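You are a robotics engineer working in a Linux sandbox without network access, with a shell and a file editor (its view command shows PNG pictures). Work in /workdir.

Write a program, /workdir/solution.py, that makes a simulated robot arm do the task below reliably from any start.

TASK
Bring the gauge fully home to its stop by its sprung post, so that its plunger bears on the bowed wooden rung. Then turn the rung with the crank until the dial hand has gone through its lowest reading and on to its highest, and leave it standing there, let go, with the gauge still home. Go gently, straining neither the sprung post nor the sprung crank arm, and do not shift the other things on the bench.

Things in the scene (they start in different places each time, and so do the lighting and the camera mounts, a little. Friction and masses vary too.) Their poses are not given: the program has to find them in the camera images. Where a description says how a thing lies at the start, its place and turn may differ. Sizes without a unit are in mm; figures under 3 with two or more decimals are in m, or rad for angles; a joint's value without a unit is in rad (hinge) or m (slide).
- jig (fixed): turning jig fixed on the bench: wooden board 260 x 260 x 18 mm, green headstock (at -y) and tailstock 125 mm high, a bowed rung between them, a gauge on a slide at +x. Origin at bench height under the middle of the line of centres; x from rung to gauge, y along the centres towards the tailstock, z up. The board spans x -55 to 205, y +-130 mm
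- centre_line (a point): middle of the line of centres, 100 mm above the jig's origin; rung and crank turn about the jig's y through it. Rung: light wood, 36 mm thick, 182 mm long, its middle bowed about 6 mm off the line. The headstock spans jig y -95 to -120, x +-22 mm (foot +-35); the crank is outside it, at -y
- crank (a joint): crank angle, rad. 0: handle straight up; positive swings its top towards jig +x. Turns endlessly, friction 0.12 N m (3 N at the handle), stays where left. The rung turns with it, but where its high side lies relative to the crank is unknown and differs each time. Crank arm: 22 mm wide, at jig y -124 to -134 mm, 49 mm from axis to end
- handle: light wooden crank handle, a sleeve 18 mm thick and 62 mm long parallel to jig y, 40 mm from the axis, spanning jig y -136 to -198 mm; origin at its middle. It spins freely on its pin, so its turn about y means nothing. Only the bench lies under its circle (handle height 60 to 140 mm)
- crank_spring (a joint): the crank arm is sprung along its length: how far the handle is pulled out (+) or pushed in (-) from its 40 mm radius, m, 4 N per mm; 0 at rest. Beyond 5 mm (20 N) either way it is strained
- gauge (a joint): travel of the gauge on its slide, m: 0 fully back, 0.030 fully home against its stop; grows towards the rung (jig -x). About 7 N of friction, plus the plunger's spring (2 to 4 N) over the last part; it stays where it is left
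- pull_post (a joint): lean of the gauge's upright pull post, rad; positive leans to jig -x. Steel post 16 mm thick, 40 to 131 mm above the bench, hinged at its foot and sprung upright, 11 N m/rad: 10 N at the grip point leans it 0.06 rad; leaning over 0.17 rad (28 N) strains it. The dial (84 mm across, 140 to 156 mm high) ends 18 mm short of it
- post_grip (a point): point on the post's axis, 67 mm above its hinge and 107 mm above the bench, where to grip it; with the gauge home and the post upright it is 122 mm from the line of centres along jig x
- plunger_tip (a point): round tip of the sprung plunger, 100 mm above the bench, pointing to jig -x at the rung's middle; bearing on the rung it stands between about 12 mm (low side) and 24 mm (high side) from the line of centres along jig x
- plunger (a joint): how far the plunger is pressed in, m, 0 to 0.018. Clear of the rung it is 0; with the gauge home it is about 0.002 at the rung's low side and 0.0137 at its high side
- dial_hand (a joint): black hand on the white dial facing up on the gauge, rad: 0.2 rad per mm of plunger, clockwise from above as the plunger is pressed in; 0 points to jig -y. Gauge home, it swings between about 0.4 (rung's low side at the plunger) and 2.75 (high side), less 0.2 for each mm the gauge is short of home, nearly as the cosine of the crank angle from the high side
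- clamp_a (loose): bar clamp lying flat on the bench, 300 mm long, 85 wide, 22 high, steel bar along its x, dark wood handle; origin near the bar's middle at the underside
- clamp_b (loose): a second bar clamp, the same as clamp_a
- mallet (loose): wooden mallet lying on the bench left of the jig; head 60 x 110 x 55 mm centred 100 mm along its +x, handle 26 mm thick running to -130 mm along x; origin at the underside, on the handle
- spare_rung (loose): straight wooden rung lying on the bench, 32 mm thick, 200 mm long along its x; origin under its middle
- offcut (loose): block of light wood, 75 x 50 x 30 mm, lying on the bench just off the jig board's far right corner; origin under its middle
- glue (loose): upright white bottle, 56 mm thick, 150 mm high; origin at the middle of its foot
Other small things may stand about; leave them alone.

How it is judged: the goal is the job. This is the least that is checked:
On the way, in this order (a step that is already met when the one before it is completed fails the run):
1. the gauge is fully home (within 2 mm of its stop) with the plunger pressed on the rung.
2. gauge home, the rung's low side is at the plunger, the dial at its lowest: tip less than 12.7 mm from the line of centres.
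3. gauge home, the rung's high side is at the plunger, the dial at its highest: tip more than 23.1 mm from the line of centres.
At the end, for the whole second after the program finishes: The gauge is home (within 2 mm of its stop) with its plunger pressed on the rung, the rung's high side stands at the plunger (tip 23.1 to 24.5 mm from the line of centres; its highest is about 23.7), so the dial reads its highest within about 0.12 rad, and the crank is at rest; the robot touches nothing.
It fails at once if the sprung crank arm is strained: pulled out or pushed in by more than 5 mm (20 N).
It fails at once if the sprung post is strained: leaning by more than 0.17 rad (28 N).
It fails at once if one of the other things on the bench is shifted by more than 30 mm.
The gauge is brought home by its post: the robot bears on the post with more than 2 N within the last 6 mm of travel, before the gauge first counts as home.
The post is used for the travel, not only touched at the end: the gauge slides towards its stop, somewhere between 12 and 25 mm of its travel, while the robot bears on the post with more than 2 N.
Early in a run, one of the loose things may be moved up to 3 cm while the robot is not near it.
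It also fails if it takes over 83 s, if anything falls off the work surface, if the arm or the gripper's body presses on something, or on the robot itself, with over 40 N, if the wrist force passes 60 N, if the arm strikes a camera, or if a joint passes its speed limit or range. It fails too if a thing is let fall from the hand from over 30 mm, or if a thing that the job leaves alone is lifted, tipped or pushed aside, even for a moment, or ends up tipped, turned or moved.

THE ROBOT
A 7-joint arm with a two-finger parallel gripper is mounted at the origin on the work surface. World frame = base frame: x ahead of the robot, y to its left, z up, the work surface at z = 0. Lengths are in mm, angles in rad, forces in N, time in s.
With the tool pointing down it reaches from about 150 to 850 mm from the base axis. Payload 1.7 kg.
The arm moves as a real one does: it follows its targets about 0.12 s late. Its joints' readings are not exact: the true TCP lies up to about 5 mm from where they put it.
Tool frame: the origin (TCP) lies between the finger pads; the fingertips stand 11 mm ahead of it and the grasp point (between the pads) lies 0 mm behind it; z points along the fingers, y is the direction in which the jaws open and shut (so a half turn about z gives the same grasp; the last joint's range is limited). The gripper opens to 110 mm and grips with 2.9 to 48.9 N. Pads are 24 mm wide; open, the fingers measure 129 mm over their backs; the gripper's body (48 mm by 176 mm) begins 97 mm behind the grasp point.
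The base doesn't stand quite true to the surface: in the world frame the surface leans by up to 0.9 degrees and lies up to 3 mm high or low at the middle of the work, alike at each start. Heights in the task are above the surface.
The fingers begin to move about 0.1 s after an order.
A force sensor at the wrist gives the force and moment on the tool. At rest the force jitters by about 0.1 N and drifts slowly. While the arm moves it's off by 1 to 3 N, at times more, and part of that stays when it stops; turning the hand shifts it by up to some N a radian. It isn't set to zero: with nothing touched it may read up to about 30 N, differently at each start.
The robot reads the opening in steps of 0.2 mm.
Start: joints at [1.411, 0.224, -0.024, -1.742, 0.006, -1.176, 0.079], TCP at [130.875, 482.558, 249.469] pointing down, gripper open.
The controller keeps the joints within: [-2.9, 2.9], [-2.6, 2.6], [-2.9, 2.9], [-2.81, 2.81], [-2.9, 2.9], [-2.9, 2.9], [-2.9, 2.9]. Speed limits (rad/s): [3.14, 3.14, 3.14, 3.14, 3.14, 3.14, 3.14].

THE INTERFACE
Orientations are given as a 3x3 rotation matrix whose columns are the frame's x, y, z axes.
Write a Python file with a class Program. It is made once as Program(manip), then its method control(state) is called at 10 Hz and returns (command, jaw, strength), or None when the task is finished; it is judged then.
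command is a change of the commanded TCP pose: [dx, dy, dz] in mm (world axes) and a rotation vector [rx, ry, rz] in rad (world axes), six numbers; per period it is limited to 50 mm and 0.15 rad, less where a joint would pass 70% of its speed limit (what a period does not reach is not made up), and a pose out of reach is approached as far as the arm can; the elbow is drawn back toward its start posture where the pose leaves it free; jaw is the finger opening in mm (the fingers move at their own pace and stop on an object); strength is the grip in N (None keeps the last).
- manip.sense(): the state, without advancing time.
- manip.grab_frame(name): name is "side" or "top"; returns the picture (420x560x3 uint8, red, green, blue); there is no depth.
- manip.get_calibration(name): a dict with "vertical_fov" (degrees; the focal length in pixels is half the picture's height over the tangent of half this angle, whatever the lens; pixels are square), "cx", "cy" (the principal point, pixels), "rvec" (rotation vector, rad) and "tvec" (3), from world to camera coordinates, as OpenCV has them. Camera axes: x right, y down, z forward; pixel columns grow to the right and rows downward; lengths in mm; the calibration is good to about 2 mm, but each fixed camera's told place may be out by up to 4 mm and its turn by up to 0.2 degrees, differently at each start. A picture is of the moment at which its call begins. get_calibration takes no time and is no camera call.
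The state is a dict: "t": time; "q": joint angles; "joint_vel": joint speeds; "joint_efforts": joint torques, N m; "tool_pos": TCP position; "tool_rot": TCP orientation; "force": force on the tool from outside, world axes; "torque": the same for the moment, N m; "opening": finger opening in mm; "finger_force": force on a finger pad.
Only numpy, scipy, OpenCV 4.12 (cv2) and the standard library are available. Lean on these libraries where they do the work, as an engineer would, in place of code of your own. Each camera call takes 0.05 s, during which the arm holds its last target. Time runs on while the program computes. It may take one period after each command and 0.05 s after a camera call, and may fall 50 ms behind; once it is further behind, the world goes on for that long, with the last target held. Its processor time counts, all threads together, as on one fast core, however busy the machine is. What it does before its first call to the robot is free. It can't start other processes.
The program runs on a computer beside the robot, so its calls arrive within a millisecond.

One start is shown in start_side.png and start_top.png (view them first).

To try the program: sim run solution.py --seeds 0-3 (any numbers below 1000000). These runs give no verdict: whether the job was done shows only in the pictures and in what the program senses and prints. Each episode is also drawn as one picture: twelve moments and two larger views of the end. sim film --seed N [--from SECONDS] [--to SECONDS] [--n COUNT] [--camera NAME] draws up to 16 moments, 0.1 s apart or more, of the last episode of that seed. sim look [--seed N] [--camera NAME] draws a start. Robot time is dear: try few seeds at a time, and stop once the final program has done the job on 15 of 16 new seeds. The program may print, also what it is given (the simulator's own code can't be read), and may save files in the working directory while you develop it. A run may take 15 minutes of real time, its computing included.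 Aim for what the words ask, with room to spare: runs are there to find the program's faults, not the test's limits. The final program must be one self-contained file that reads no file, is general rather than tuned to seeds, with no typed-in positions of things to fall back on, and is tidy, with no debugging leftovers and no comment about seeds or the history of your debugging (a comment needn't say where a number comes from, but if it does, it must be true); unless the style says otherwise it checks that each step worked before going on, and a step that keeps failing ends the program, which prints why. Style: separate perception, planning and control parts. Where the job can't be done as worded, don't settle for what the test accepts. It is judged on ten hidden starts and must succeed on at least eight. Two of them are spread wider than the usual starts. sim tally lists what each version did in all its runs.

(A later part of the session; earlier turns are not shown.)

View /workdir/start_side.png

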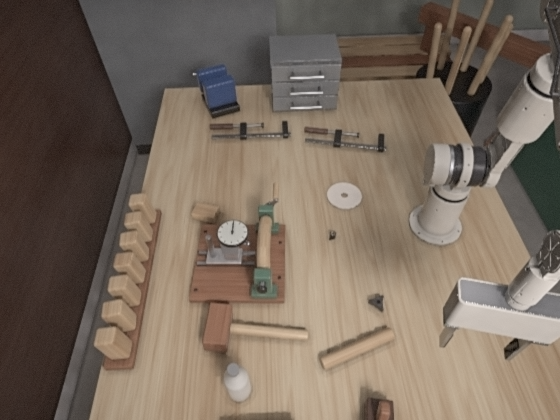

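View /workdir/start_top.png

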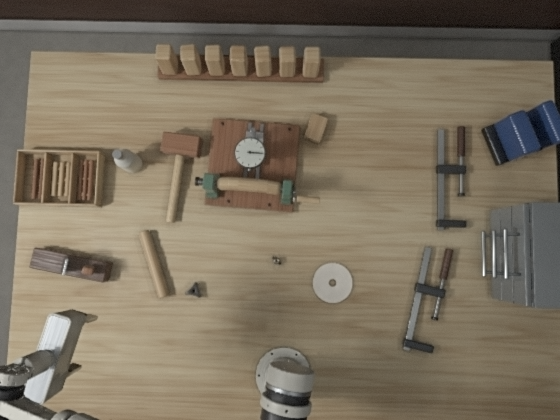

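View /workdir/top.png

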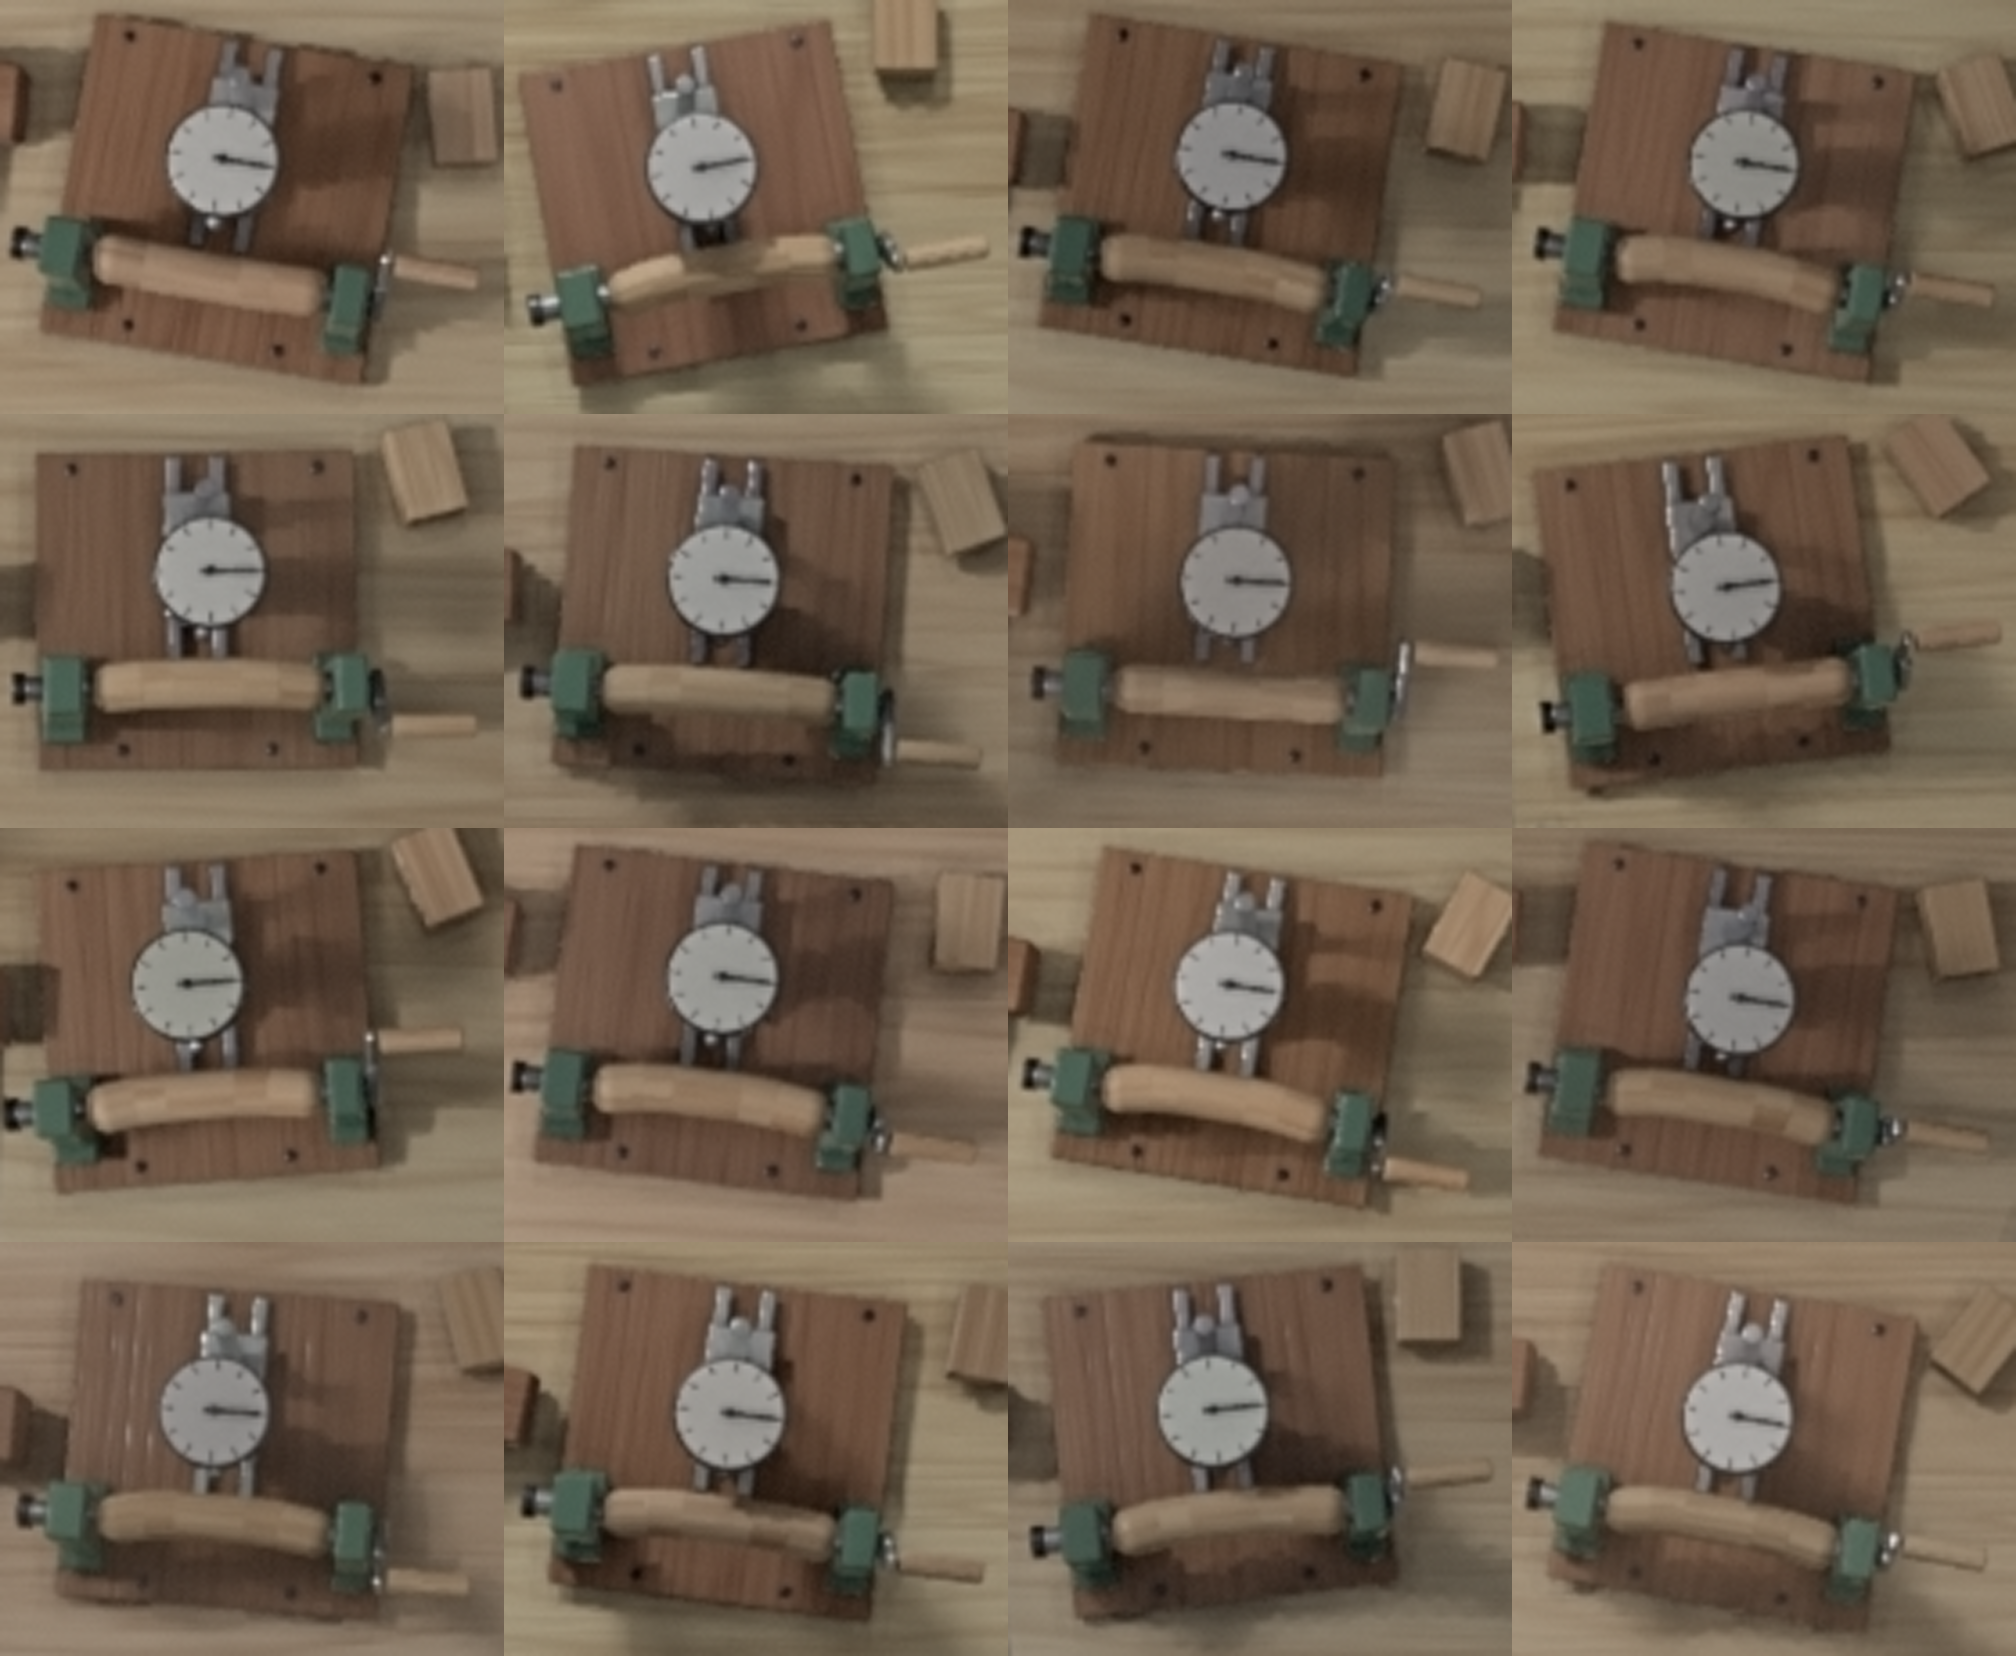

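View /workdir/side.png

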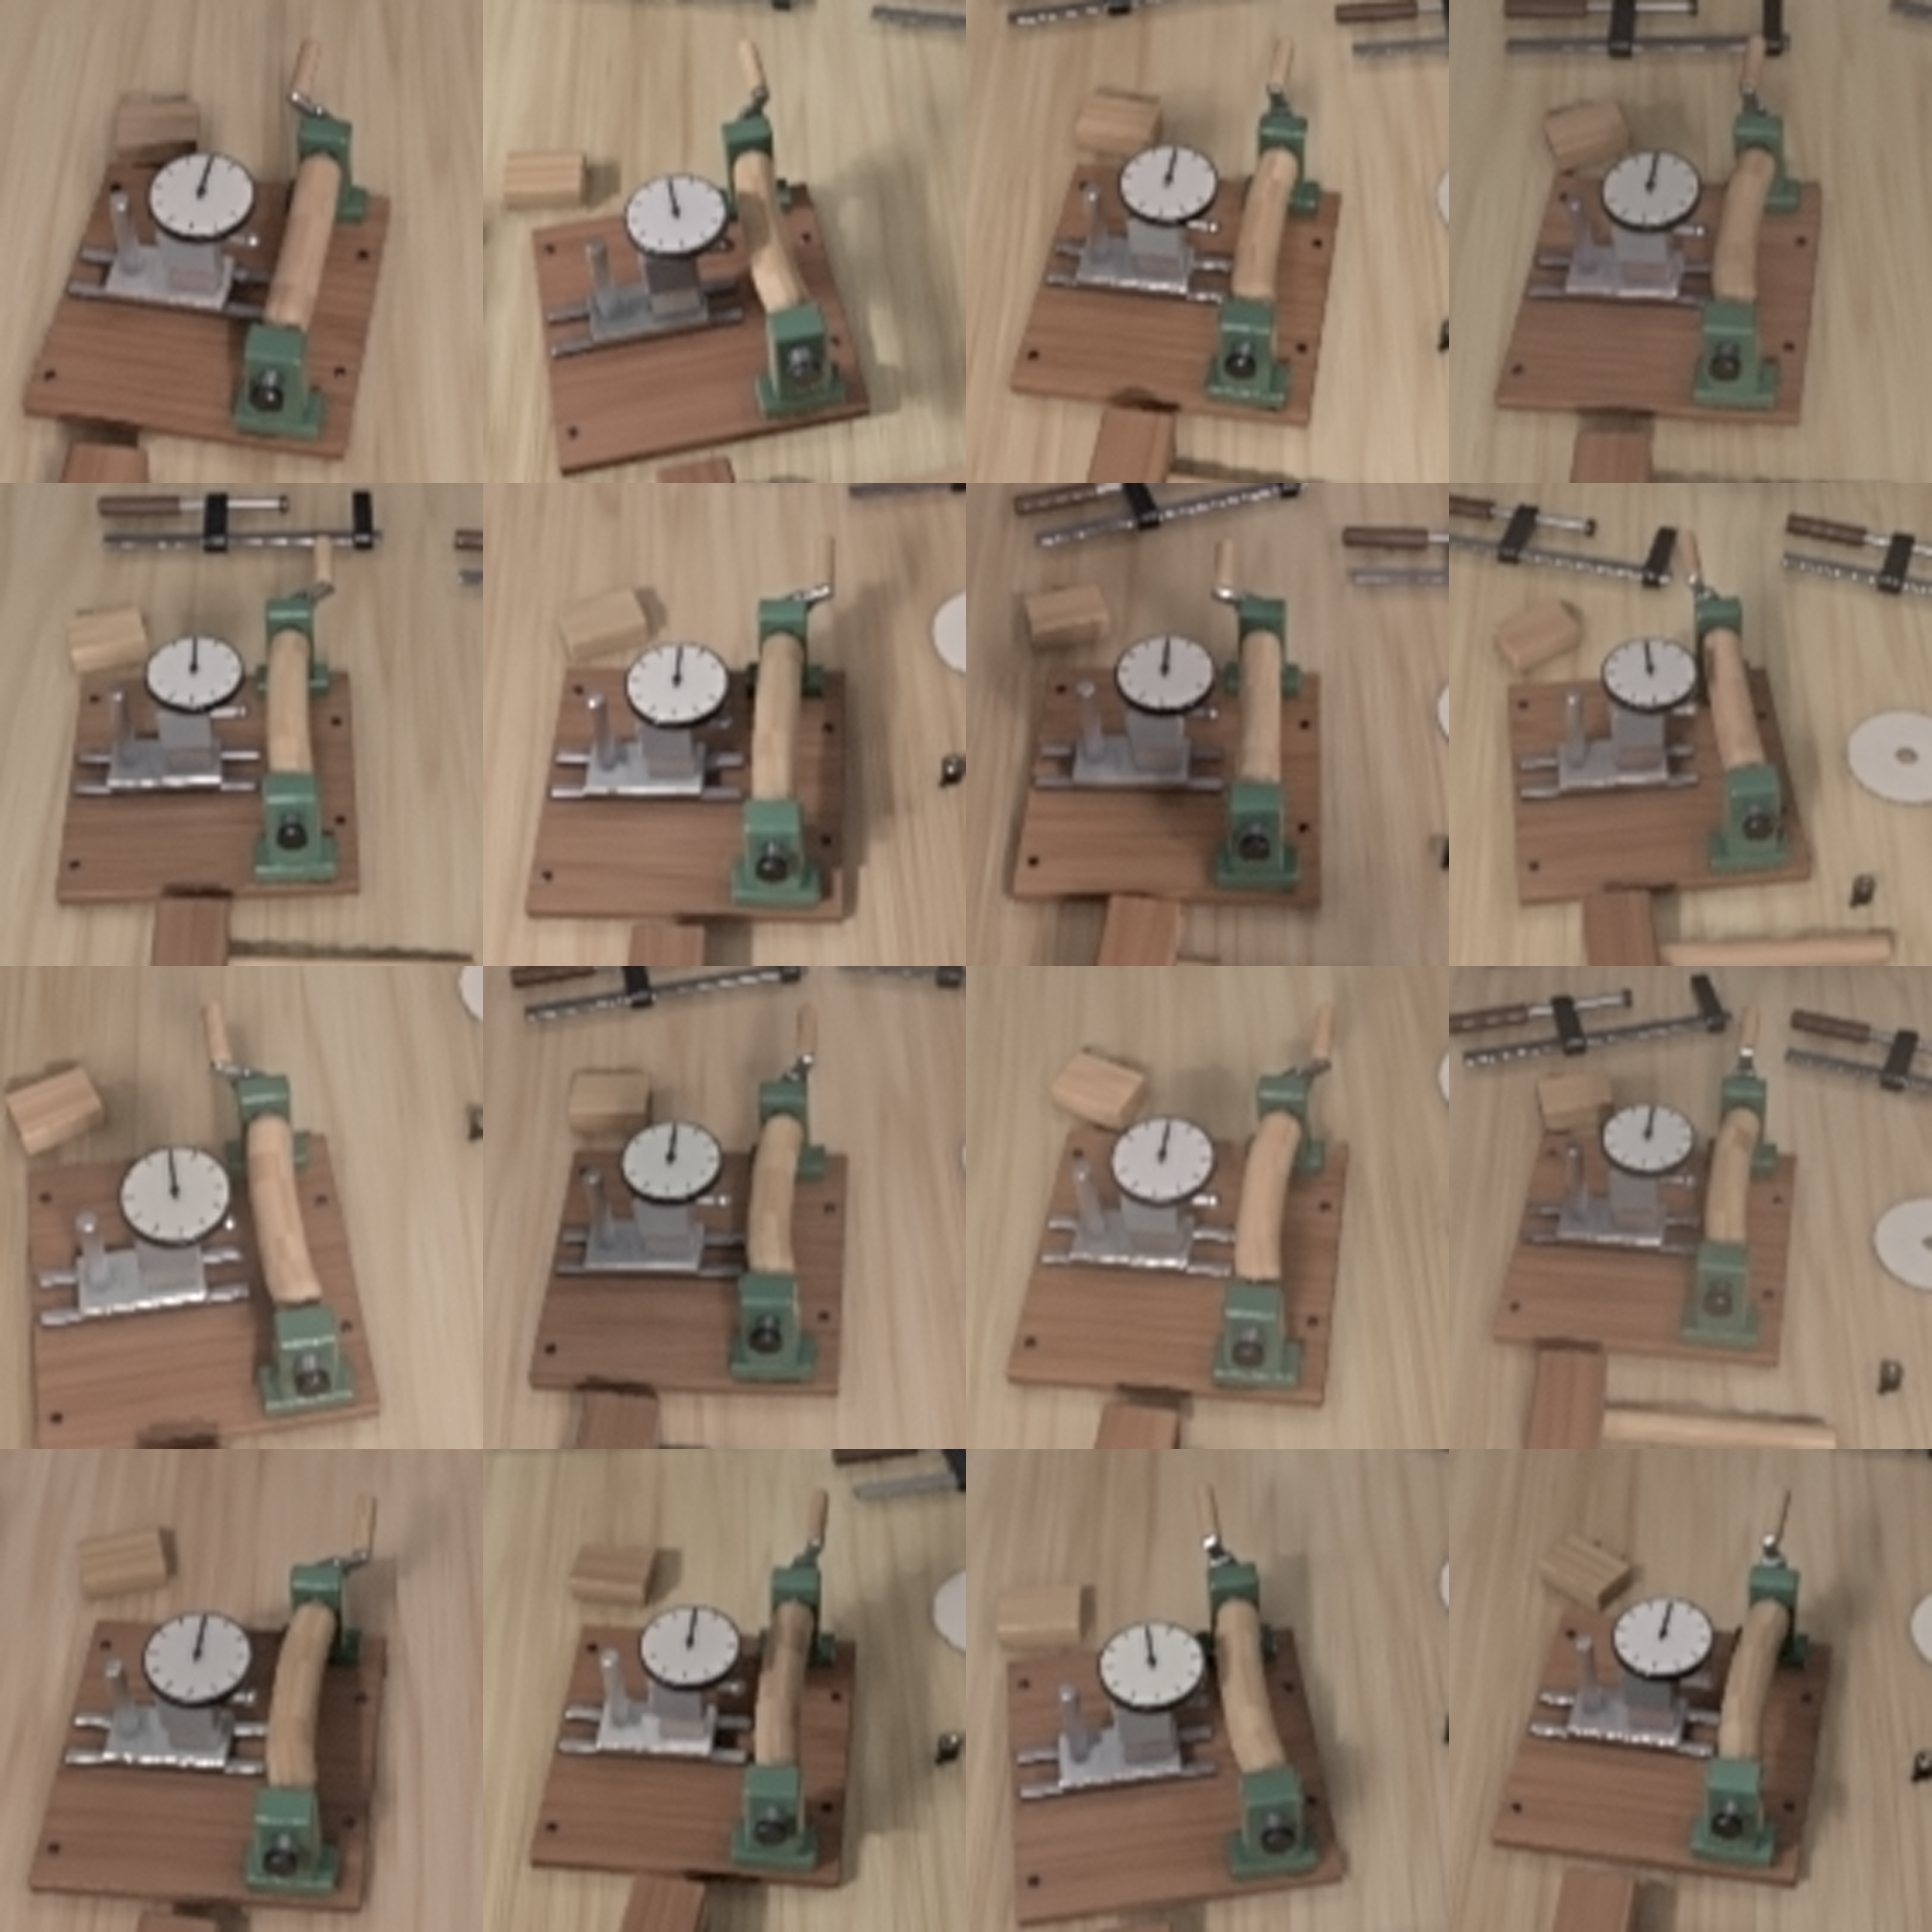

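```bash
cd /workdir; cat > per.py <<'E'
import itertools
import cv2
import numpy as np
from scipy.ndimage import gaussian_filter1d, map_coordinates
from scipy.optimize import least_squares
from scipy.spatial.transform import Rotation

BOARD_X, BOARD_Y, BOARD_TOP = (-55.0, 205.0), (-130.0, 130.0), 18.0
STOCK_SPAN, STOCK_SEEN_Z = 215.0, 100.0
AXIS_Z = 100.0
DIAL_Z, DIAL_FACE_RADIUS = 156.0, 39.5
DIAL_X_RANGE = (50.0, 96.0)
class Failure(Exception): pass

class Camera:
    def __init__(self, cal, shape=(420,560)):
        self.rot = cv2.Rodrigues(np.asarray(cal["rvec"], float))[0]
        self.tvec = np.asarray(cal["tvec"], float).ravel()
        self.focal = shape[0] / 2 / np.tan(np.radians(cal["vertical_fov"]) / 2)
        self.principal = np.array([cal["cx"], cal["cy"]])
        self.place = -self.rot.T @ self.tvec
        self.shift = np.zeros(2)
    def project(self, points):
        p = points @ self.rot.T + self.tvec
        return self.focal * p[..., :2] / p[..., 2:] + self.principal + self.shift
    def back_project(self, pixel, height):
        ray = self.rot.T @ np.append((pixel - self.principal - self.shift) / self.focal, 1.0)
        return self.place + ray * (height - self.place[2]) / ray[2]

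class Frame:
    def __init__(self, origin, rot): self.origin, self.rot = np.array(origin, float), rot
    @classmethod
    def from_params(cls, p): return cls(p[:3], Rotation.from_euler("ZYX", p[3:6]).as_matrix())
    def to_world(self, pts): return np.asarray(pts, float) @ self.rot.T + self.origin
    def to_local(self, pts): return (np.asarray(pts, float) - self.origin) @ self.rot

def sample(image, pixels):
    where = [pixels[..., 1], pixels[..., 0]]
    if image.ndim == 2:
        return map_coordinates(image, where, order=1, mode="nearest")
    return np.stack([sample(image[..., c], pixels) for c in range(3)], -1)

def ring(radius, n):
    a = np.linspace(0, 2*np.pi, n, endpoint=False)
    return radius*np.stack([np.cos(a), np.sin(a), 0*a], -1)

def coarse(cam, img):
    r, g, b = cv2.split(cv2.GaussianBlur(img, (0, 0), 1.0))
    green = ((g > 1.08 * r) & (g > b) & (g > 25)).astype(np.uint8)
    green = cv2.morphologyEx(green, cv2.MORPH_OPEN, np.ones((3,3),np.uint8))
    n, _, stats, centres = cv2.connectedComponentsWithStats(green)
    blobs = [cam.back_project(centres[i], STOCK_SEEN_Z) for i in range(1, n) if 40 < stats[i, cv2.CC_STAT_AREA] < 900]
    best=None
    for head, tail in itertools.permutations(blobs, 2):
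        d = tail-head
        if abs(np.linalg.norm(d)-STOCK_SPAN) > 35: continue
        p = np.array([*(head+tail)[:2]/2, 0, np.arctan2(-d[0], d[1]), 0, 0])
        jig = Frame.from_params(p)
        xs, ys = np.meshgrid(np.arange(45., 105, 2), np.arange(-14., 15, 2))
        c = np.stack([xs.ravel(), ys.ravel(), np.full(xs.size, DIAL_Z)], -1)
        inner = sample(b, cam.project(jig.to_world(c[:,None]+ring(33,24))))
        outer = sample(b, cam.project(jig.to_world(c[:,None]+ring(46,24))))
        score = ((inner-outer)/(inner+outer)).mean(1)
        i = score.argmax()
        if best is None or score[i] > best[0]:
            p[:3] = jig.to_world([0, c[i,1], 0])
            best = (score[i], np.append(p, c[i,0]))
    return best

def board_outline(eye):
    pts, nrm = [], []
    for axis, span, other in ((0, BOARD_X, BOARD_Y), (1, BOARD_Y, BOARD_X)):
        for sign, at in zip((-1, 1), span):
            side_seen = sign * (eye[axis] - at) > 0
            for along in np.linspace(other[0] + 10, other[1] - 10, 30):
                p, n = np.zeros(3), np.zeros(3)
                p[axis], p[1 - axis], p[2] = at, along, 0.0 if side_seen else BOARD_TOP
                n[axis] = sign
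                pts.append(p); nrm.append(n)
    return np.array(pts), np.array(nrm)

def find_edges(cam, feature, jig, pts, nrm, reach):
    at = cam.project(jig.to_world(pts))
    tangent = cam.project(jig.to_world(pts + np.cross([0,0,1.], nrm))) - at
    normal = np.stack([-tangent[:,1], tangent[:,0]], -1)
    normal *= np.sign(np.sum(normal*(cam.project(jig.to_world(pts+nrm))-at), 1))[:,None]/np.linalg.norm(normal,axis=1)[:,None]
    steps = np.arange(-reach, reach+.01, 0.125)
    prof = sample(feature, at[:,None]+steps[:,None]*normal[:,None])
    fall = -gaussian_filter1d(prof, 6, axis=1, order=1, mode='nearest')
    i = fall.argmax(1); st = fall.max(1)
    good = (i>0)&(i<len(steps)-1)&(st>0.35*np.median(st))
    return good, at+steps[i][:,None]*normal, normal

def redness(cam, img, jig):
    pts, nrm = board_outline(jig.to_local(cam.place))
    bench = sample(img, cam.project(jig.to_world(pts+25*nrm)))
    return img[...,0]-np.median(bench[:,0]/bench[:,1])*img[...,1]

def refine(cams, imgs, p0, tilt=0.008):
    x = np.concatenate([p0, np.zeros(2*len(cams)), [0,0]])
    red = [redness(c, i, Frame.from_params(p0)) for c,i in zip(cams,imgs)]
    out = ring(1.0, 48)
    for reach in (6, 3, 2):
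        jig = Frame.from_params(x); obs=[]
        for k,(cam,img) in enumerate(zip(cams,imgs)):
            pts,nrm = board_outline(jig.to_local(cam.place))
            good,px,n = find_edges(cam, red[k], jig, pts, nrm, reach)
            obs.append((k,0,pts[good],px[good],n[good]))
            pts = DIAL_FACE_RADIUS*out+[0,0,DIAL_Z]
            good,px,n = find_edges(cam, img[...,2], jig, pts+[x[6],0,0], out, reach)
            obs.append((k,1,pts[good],px[good],n[good]))
        def res(x):
            jig=Frame.from_params(x)
            for k,c in enumerate(cams): c.shift=x[7+2*k:9+2*k].copy()
            r=[(np.sum((cams[k].project(jig.to_world(pts+[d*x[6],0,0]))-px)*n,1)+x[-2+d])/0.4 for k,d,pts,px,n in obs]
            r=np.concatenate(r); r=np.sign(r)*np.sqrt(np.log1p(r*r))
            return np.concatenate([r,[x[2]/3,x[4]/tilt,x[5]/tilt],x[7:-2]/1.2])
        s=least_squares(res,x,x_scale=[1,1,1,.01,.01,.01,1]+[.3]*(len(x)-7),max_nfev=15,ftol=1e-4);x=s.x;res(x)
    return x,np.mean(abs(s.fun)<0.8),len(s.fun),obs
E
cat > t1.py <<'E'
from per import *
import pickle,glob,time
np.set_printoptions(precision=2,suppress=True,linewidth=200)
D=[pickle.load(open(f,'rb')) for f in sorted(glob.glob('data/s*.pkl'))]
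acc={};O=[]
for d in D:
    cams=[Camera(d[c+'_cal']) for c in('top','side')];imgs=[np.mean(d[c],0).astype(np.float32) for c in('top','side')]
    t=time.process_time()
    sc,p=coarse(cams[0],imgs[0]);x,q,n,obs=refine(cams,imgs,p,0.02)
    y=x.copy();y[3:6]*=57.3
    print('%.2f'%sc,(p-x[:7])[[0,1,6]],y,'%.2f'%q,n,'%.2f'%(time.process_time()-t))
    jig=Frame.from_params(x);O.append((cams,imgs,x))
    X,Y=np.meshgrid(np.arange(230,-80,-.5),np.arange(220,-220,-.5),indexing='ij')
    for name,k,z,dx in(('a',0,18,0),('b',0,125,0),('c',0,131,x[6]-80),('d',1,131,x[6]-80)):
        acc.setdefault(name,[]).append(sample(imgs[k],cams[k].project(jig.to_world(np.stack([X+dx,Y,0*X+z],-1)))))
ims=[np.mean(acc[k],0)[...,::-1].astype(np.uint8).copy() for k in 'abcd']
for im in ims:
    for v in range(-200,221,20): im[:,int((220-v)*2)%880][::6]=(0,255,255) if v else (0,0,255)
    for v in range(-60,221,20): im[int((230-v)*2)][::6]=(0,255,255) if v else (0,0,255)
cv2.imwrite('z.png',cv2.vconcat([cv2.hconcat(ims[:2]),cv2.hconcat(ims[2:])]))
pickle.dump(O,open('fit.pkl','wb'))
E
OMP_NUM_THREADS=1 python3 t1.py
```

View /workdir/z.png

```text
0.42 [-1.05 11.8   3.15] [529.09  56.85  -6.06 -10.2    0.2   -1.54  77.85  -3.69  -1.63   0.57   2.11   0.3    0.01] 0.73 303 0.25
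0.36 [-4.78  6.76  3.4 ] [513.97   3.33  -5.82   9.28   0.34  -0.5   77.6   -3.1    0.33  -0.37  -0.06   0.23  -0.11] 0.81 304 0.21
0.42 [-4.75  9.33  5.12] [496.64 -24.05  -5.04  -8.38   0.39  -1.18  81.88  -2.34  -0.34  -0.76   2.24   0.34  -0.02] 0.79 304 0.28
0.37 [-6.17  9.36  4.23] [538.84 -54.37  -7.21  -8.96   0.13  -1.47  76.77  -2.02  -0.07  -1.12   1.58   0.16  -0.14] 0.81 303 0.23
0.38 [-5.79  8.9   4.02] [537.3  -90.14  -5.38   1.64  -0.07  -1.41  80.98  -1.48  -0.08   0.25   0.52   0.18  -0.06] 0.82 294 0.23
0.43 [-3.77  7.64  5.  ] [476.59  32.16  -2.58  -4.5    0.61  -1.23  80.    -1.71   0.2   -0.37   1.45   0.25  -0.1 ] 0.70 307 0.25
0.36 [-7.5   1.64  5.21] [498.28 -59.38  -4.23  -2.41   0.42  -0.69  73.79  -0.14   0.59   0.14   0.27   0.85  -0.07] 0.76 302 0.33
0.41 [3.6  5.27 0.64] [ 439.27 -115.16   -3.24    5.76    0.54   -0.88   76.36   -1.01   -1.58   -0.31    2.19    0.34   -0.17] 0.76 300 0.26
0.33 [-5.6   3.88  9.87] [508.04 164.94  -2.01   5.6    1.99  -1.14  75.13  -0.8   -0.38   0.65  -0.57   0.44  -0.08] 0.80 303 0.23
0.41 [-6.99  7.91  6.6 ] [500.87 -28.08  -4.46  -5.65   0.83  -0.95  82.4   -2.08   0.12  -0.52   1.24   0.3   -0.02] 0.75 305 0.26
0.39 [-7.64  9.43  3.99] [496.14  56.72  -6.53  -9.66   0.01  -1.56  85.01  -2.22   1.32  -1.21   0.47   0.36  -0.05] 0.82 305 0.26
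0.40 [-0.54  6.5  -0.57] [ 462.41 -131.45   -4.45   -7.35   -0.44   -1.16   79.57   -1.24   -0.67   -0.24    1.9     0.32   -0.12] 0.78 301 0.26
0.31 [1.55 6.98 2.13] [549.53 121.17  -3.21  -5.07   0.41  -1.05  78.87  -2.62  -1.28   0.53   1.95   0.49  -0.07] 0.69 295 0.32
0.41 [-0.65  7.35  1.4 ] [470.16  26.02  -4.14  -6.68   0.75  -1.03  77.6   -1.86  -0.36  -0.66   0.84   0.41  -0.08] 0.82 296 0.28
0.42 [-5.22 11.75  7.96] [504.45  44.4   -2.51   7.62   1.87  -1.39  73.04  -3.54   0.41  -0.69   1.3    0.38   0.01] 0.73 307 0.35
0.36 [ 1.84 12.87 -1.01] [474.05   2.3   -4.01  -9.49  -0.59  -1.75  80.01  -3.22  -0.83   0.06   2.5    0.32  -0.11] 0.71 306 0.27
```

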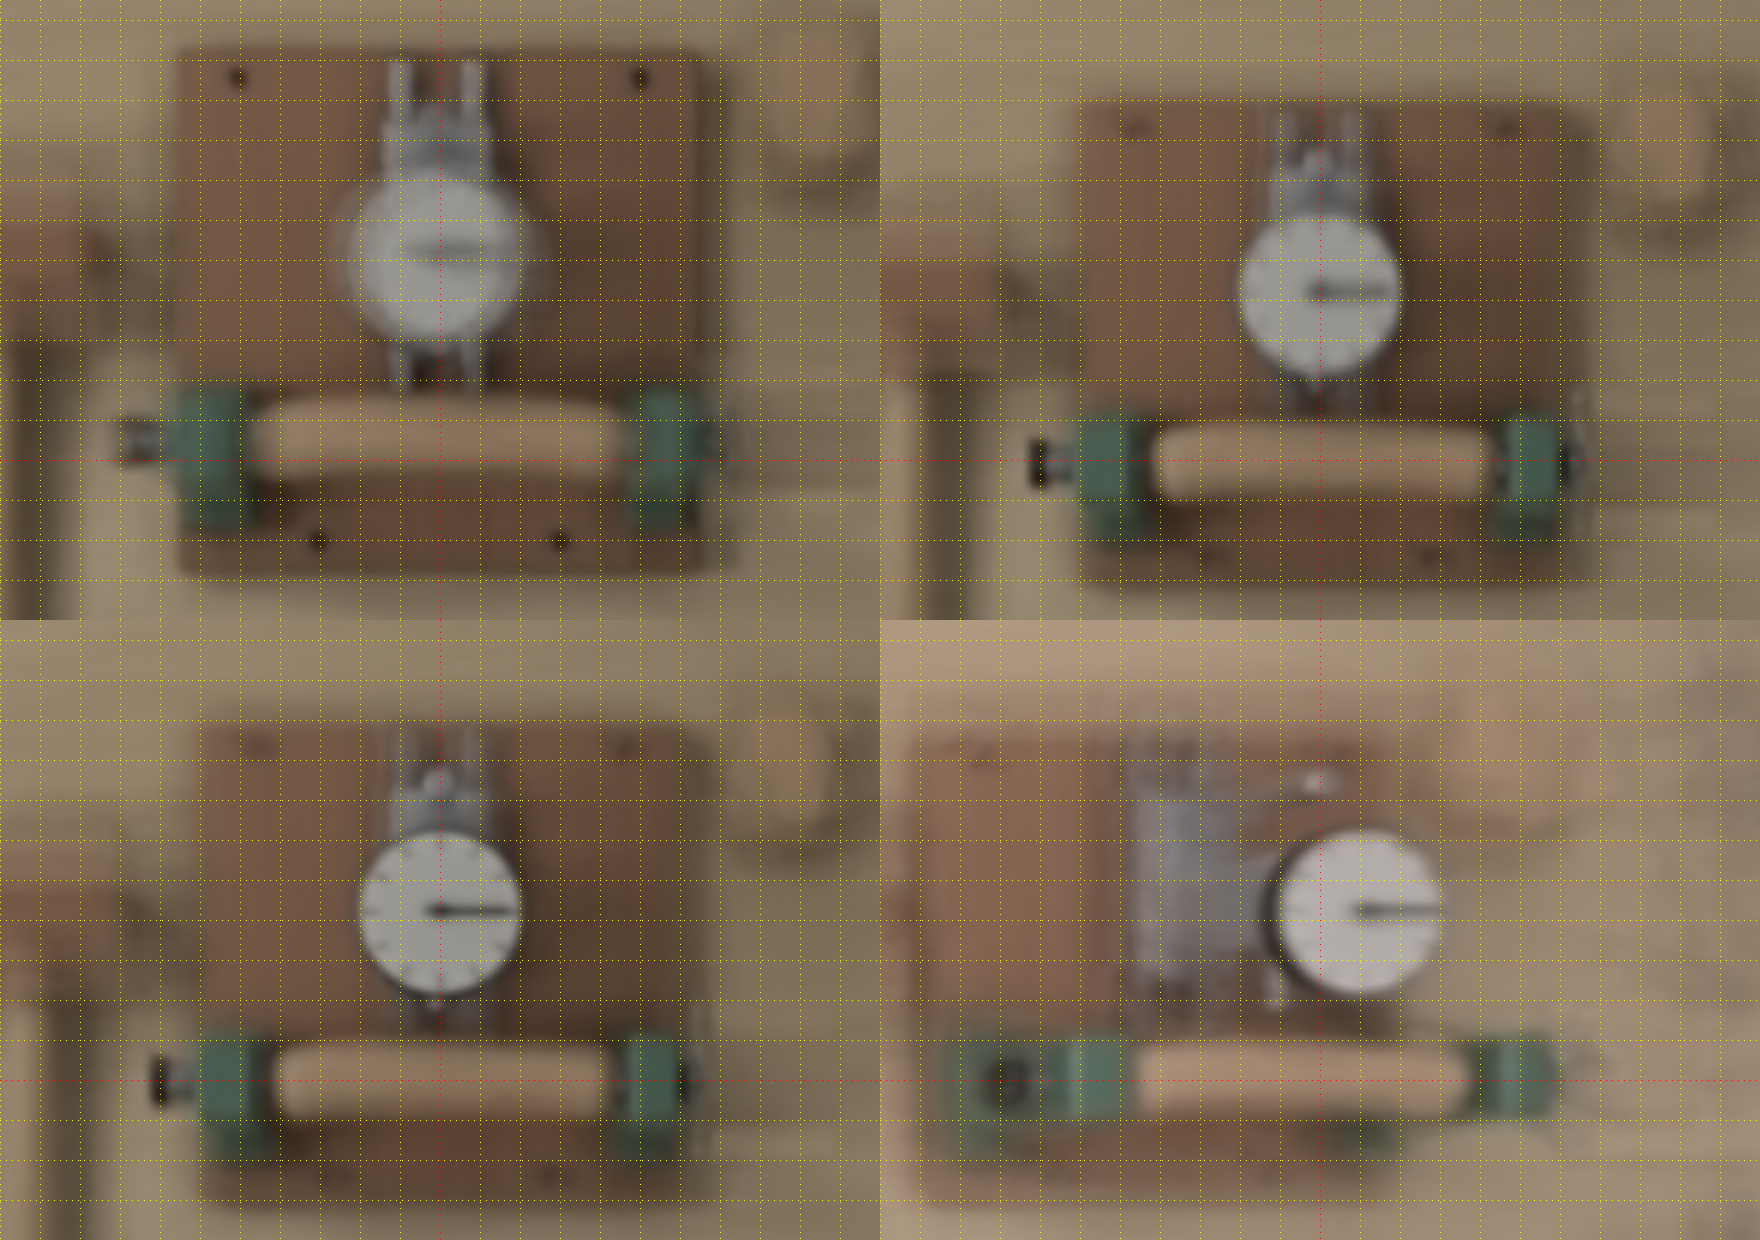

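```bash
cd /workdir; cat > t2.py <<'E'
from per import *
import pickle
np.set_printoptions(precision=2,suppress=True,linewidth=200)
O=pickle.load(open('fit.pkl','rb'))
S=np.array([[190,100,19],[190,-100,19],[-40,60,19],[-40,-60,19.]])
obs=[]
for i,(cams,imgs,x) in enumerate(O):
    jig=Frame.from_params(x)
    for k in range(2):
        r=np.log(imgs[k][...,0]+5);dog=cv2.GaussianBlur(r,(0,0),2.0)-cv2.GaussianBlur(r,(0,0),0.8)
        for j,s in enumerate(S):
            c=cams[k].project(jig.to_world(s));g=np.stack(np.meshgrid(np.arange(-2,2.1),np.arange(-2,2.1)),-1)+c.round()
            v=sample(dog,g);m=g.reshape(-1,2)[v.argmax()].astype(int)
            def sub(a,b,c):return .5*(a-c)/(a-2*b+c)
            p=m+[sub(*dog[m[1],m[0]-1:m[0]+2]),sub(*dog[m[1]-1:m[1]+2,m[0]])]
            if v.max()>0.06 and np.linalg.norm(p-c)<1.6: obs.append((i,k,j,p,p-c))
        out=ring(1,48);good,px,n=find_edges(cams[k],imgs[k][...,2],jig,39.5*out+[x[6],0,156],out,2)
        obs.append((i,k,4,np.array(cv2.fitEllipse(px[good].astype(np.float32))[0]),np.zeros(2)))
for k in range(2):
    for j in range(4):
        e=np.array([o[4] for o in obs if o[1]==k and o[2]==j]);print(k,j,len(e),e.mean(0),e.std(0))
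def res(v,dist):
    g=v[:8];r=[]
    P=v[8:].reshape(16,16)
    for i,k,j,p,_ in obs:
        cam=O[i][0][k];q=P[i];R=Rotation.from_rotvec([g[0],g[1],0]).as_matrix()@Rotation.from_rotvec([0,0,q[2]]).as_matrix()
        o=np.array([q[0],q[1],g[2]+g[0]*q[1]-g[1]*(q[0]-500)])
        s=S[j]*[1,1,0]+[0,0,g[6]+19] if j<4 else np.array([q[3],g[7],156+g[5]])
        c=cam.rot@(R@s+o+q[4+6*k:7+6*k])+cam.tvec;c=c+np.cross(q[7+6*k:10+6*k],c);u=c[:2]/c[2]
        r+=list((cam.focal*u*(1+dist*g[3+k]*(u@u))+cam.principal-p)/.2)
    r+=list((P[:,4:]/np.array(([2]*3+[.0015]*3)*2)).ravel());r+=[g[5]/3,g[6]/1,g[7]/.1,g[3]/1,g[4]/1]
    return np.array(r)
for dist in(0,1):
    v=np.concatenate([np.zeros(8)]+[np.r_[x[0],x[1],x[3],x[6],np.zeros(12)] for _,_,x in O])
    s=least_squares(res,v,args=(dist,),loss='soft_l1',x_scale='jac',max_nfev=10)
    print(s.cost,s.x[:2]*57.3,s.x[2:8]);P=s.x[8:].reshape(16,16)
    d=P[:,:4]-np.array([x[[0,1,3,6]] for _,_,x in O]);d[:,2]*=57.3;print(d.mean(0),d.std(0),P[:,4:].mean(0)*([1,1,1,1e3,1e3,1e3]*2),P[:,3])
E
OMP_NUM_THREADS=1 python3 t2.py
```

```text
0 0 16 [-0.31 -0.37] [0.26 0.3 ]
0 1 16 [ 0.01 -0.25] [0.3  0.29]
0 2 16 [-0.32  0.09] [0.24 0.38]
0 3 16 [-0.05  0.09] [0.28 0.33]
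1 0 16 [-0.3  -0.51] [0.34 0.37]
1 1 16 [-0.26 -0.32] [0.43 0.47]
1 2 15 [ 0.4  -0.79] [0.21 0.3 ]
1 3 16 [ 0.25 -0.76] [0.44 0.41]
126.155591436002 [-0.49  0.38] [-0.11 -0.    0.   -6.75  0.17  0.19]
[-0.07  5.01  0.13  1.14] [0.63 3.86 0.11 1.9 ] [ 0.1   0.88  0.21  0.08 -0.62  0.39  0.25  0.33 -0.12 -0.25 -0.16 -0.75] [78.99 78.31 82.79 77.24 80.16 81.46 76.77 76.56 80.59 84.69 84.87 78.63 78.91 79.04 77.84 78.29]
328.3238670492654 [-0.33  0.15] [-0.37  0.01  0.   -3.73  0.04  0.13]
[0.05 5.64 0.13 0.81] [0.34 4.6  0.14 1.5 ] [ 0.23  0.69  0.02  0.18 -0.49  0.01  0.21  0.27 -0.29 -0.22 -0.14 -0.3 ] [78.02 78.02 82.58 76.89 80.24 80.72 74.18 77.22 80.16 83.14 84.66 79.42 78.81 79.1  76.95 79.66]
```

```bash
cd /workdir; sed -i "s/,loss='soft_l1',x_scale='jac',max_nfev=10/,method='lm',max_nfev=4000/; s/g\[5\]\/3/g[5]\/10/; s/^    print(s.cost/    print(s.fun[:2*len(obs)].std()*.2,s.cost/; s/g\[3+k\]\*(u@u)/g[3+k]*10*(u@u)/; s/g\[3\]\/1,g\[4\]\/1/g[3]*10,g[4]*10/" t2.py; sed -i 's/^    print(s.fun\[/    print(s.x[3:5]*1000,s.fun[/' t2.py; time OMP_NUM_THREADS=1 python3 t2.py | tail -4
```

```text
[0. 0.] 0.11989433470799044 79.66609994500548 [-0.49  0.8 ] [ 2.67  0.    0.   -7.13  0.07  0.13]
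[-0.06  7.02  0.06 -0.04] [1.55 2.67 0.16 1.99] [-0.14  0.11  0.34  0.11  0.19  0.29  0.14 -0.11 -0.34 -0.33 -0.14 -0.37] [77.75 77.1  81.49 76.02 79.07 80.34 76.46 75.1  79.54 83.27 83.62 77.08 77.72 77.75 76.61 77.23]
[ 2.84 -0.99] 0.11907511116063847 77.98592935775807 [-0.5   0.84] [ 2.4   0.   -0.   -7.05  0.07  0.12]
[-0.02  7.11  0.05 -0.13] [1.54 2.66 0.16 1.99] [-0.1   0.06  0.07  0.04  0.21  0.27  0.1  -0.06 -0.07 -0.23 -0.16 -0.31] [77.67 77.02 81.42 75.94 78.99 80.26 76.38 75.01 79.43 83.19 83.53 77.02 77.62 77.67 76.52 77.16]

real	1m16.752s
user	1m16.003s
sys	0m0.533s
```

```bash
cd /workdir; sed -i 's/156.0, 39.5/149.0, 39.5/' per.py; sed -i 's/p,0.02)/p,0.008)/' t1.py; OMP_NUM_THREADS=1 python3 t1.py; sed -i 's/for dist in(0,1)/for dist in(0,)/;s/\[x\[6\],0,156\]/[x[6],0,149]/' t2.py;  OMP_NUM_THREADS=1 python3 t2.py
```

```text
0.42 [0.11 6.9  3.71] [528.26  63.72   3.31 -10.13   0.11  -0.92  79.29  -1.6   -1.44   0.57   1.83   0.04  -0.07] 0.72 304 0.24
0.36 [-4.92  7.97  5.33] [514.1    2.13   0.09   9.33   0.5   -0.27  77.67  -3.62   0.62  -0.36   0.22   0.03  -0.07] 0.88 304 0.19
0.42 [-3.72  2.77  5.34] [495.61 -17.49   3.95  -8.31   0.12  -0.57  83.66  -0.45  -0.22  -0.81   1.93   0.05  -0.06] 0.84 305 0.15
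0.37 [-5.33  1.63  5.96] [537.99 -46.64   1.85  -8.9    0.51  -0.79  77.04   0.2    0.13  -1.12   0.93  -0.04  -0.17] 0.82 303 0.14
0.38 [-4.26  1.32  5.81] [535.77 -82.56   4.51   1.72   0.18  -0.62  81.19   0.64  -0.04   0.15   0.27  -0.08  -0.11] 0.85 298 0.17
0.43 [-2.45  3.21  2.94] [475.26  36.59   3.59  -4.42   0.2   -0.59  82.06  -0.59  -0.    -0.59   0.84  -0.01  -0.11] 0.75 307 0.16
0.36 [-6.96  2.58  2.96] [497.74 -60.32  -0.75  -2.49  -0.11  -0.46  76.04  -0.68   0.56   0.14   0.09   0.74  -0.04] 0.78 306 0.17
0.41 [3.05 2.52 0.99] [ 440.02 -114.4     2.81    5.8     0.68   -0.33   76.01   -1.1    -1.25   -0.19    2.21    0.12   -0.14] 0.77 299 0.13
0.33 [-5.45 -2.02  6.19] [507.9  170.85   8.03   5.62   0.74  -0.64  78.81   1.32   0.19   0.79  -0.79   0.04  -0.17] 0.76 304 0.15
0.41 [-5.36  2.12  3.93] [499.24 -22.29   4.04  -5.59   0.27  -0.43  85.07  -0.34   0.09  -0.76   1.26  -0.02  -0.11] 0.84 305 0.20
0.39 [-6.5   1.31  2.94] [495.    64.83   3.72  -9.61  -0.03  -0.97  86.06   0.33   1.36  -1.39  -0.23   0.08  -0.08] 0.84 307 0.21
0.39 [-0.45  1.73  0.2 ] [ 462.32 -126.68    2.15   -7.32    0.1    -0.55   78.8     0.03   -0.52   -0.14    1.25    0.2    -0.09] 0.81 300 0.20
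0.31 [3.07 5.05 3.06] [548.15 125.09   3.86  -4.94   0.51  -0.76  79.94  -1.31  -1.35   0.54   1.2    0.3   -0.09] 0.72 295 0.27
0.41 [0.56 4.79 1.75] [468.95  28.57   3.46  -6.63   0.47  -0.65  79.25  -1.15  -0.45  -0.81   0.87   0.15  -0.1 ] 0.84 295 0.12
0.42 [-4.2   6.84  2.85] [503.44  49.31   3.73   7.7    0.17  -0.86  78.15  -2.04   0.52  -0.84   0.89   0.11  -0.06] 0.76 307 0.19
0.36 [ 2.2   8.52 -0.03] [473.68   6.65   1.72  -9.28   0.16  -0.63  79.03  -2.57  -0.82   0.08   1.78   0.28  -0.06] 0.73 305 0.19
0 0 16 [ 0.15 -0.05] [0.16 0.29]
0 1 16 [ 0.07 -0.03] [0.28 0.27]
0 2 16 [-0.02 -0.12] [0.2  0.37]
0 3 16 [ 0.03 -0.13] [0.22 0.3 ]
1 0 16 [-0.02  0.24] [0.33 0.22]
1 1 16 [-0.07  0.41] [0.41 0.28]
1 2 16 [ 0.06 -0.15] [0.3  0.21]
1 3 16 [-0.06 -0.1 ] [0.43 0.23]
[0. 0.] 0.12743212762928402 87.56918228039667 [-0.48  0.82] [ 2.87  0.    0.   -7.22  0.07  0.14]
[ 0.66  2.62  0.   -1.37] [1.58 2.61 0.16 0.9 ] [-0.14  0.08  0.29  0.12  0.23  0.31  0.14 -0.08 -0.29 -0.34 -0.13 -0.4 ] [77.75 77.1  81.44 76.02 79.05 80.3  76.45 75.44 79.51 83.26 83.58 77.06 77.7  77.72 76.6  77.18]
```

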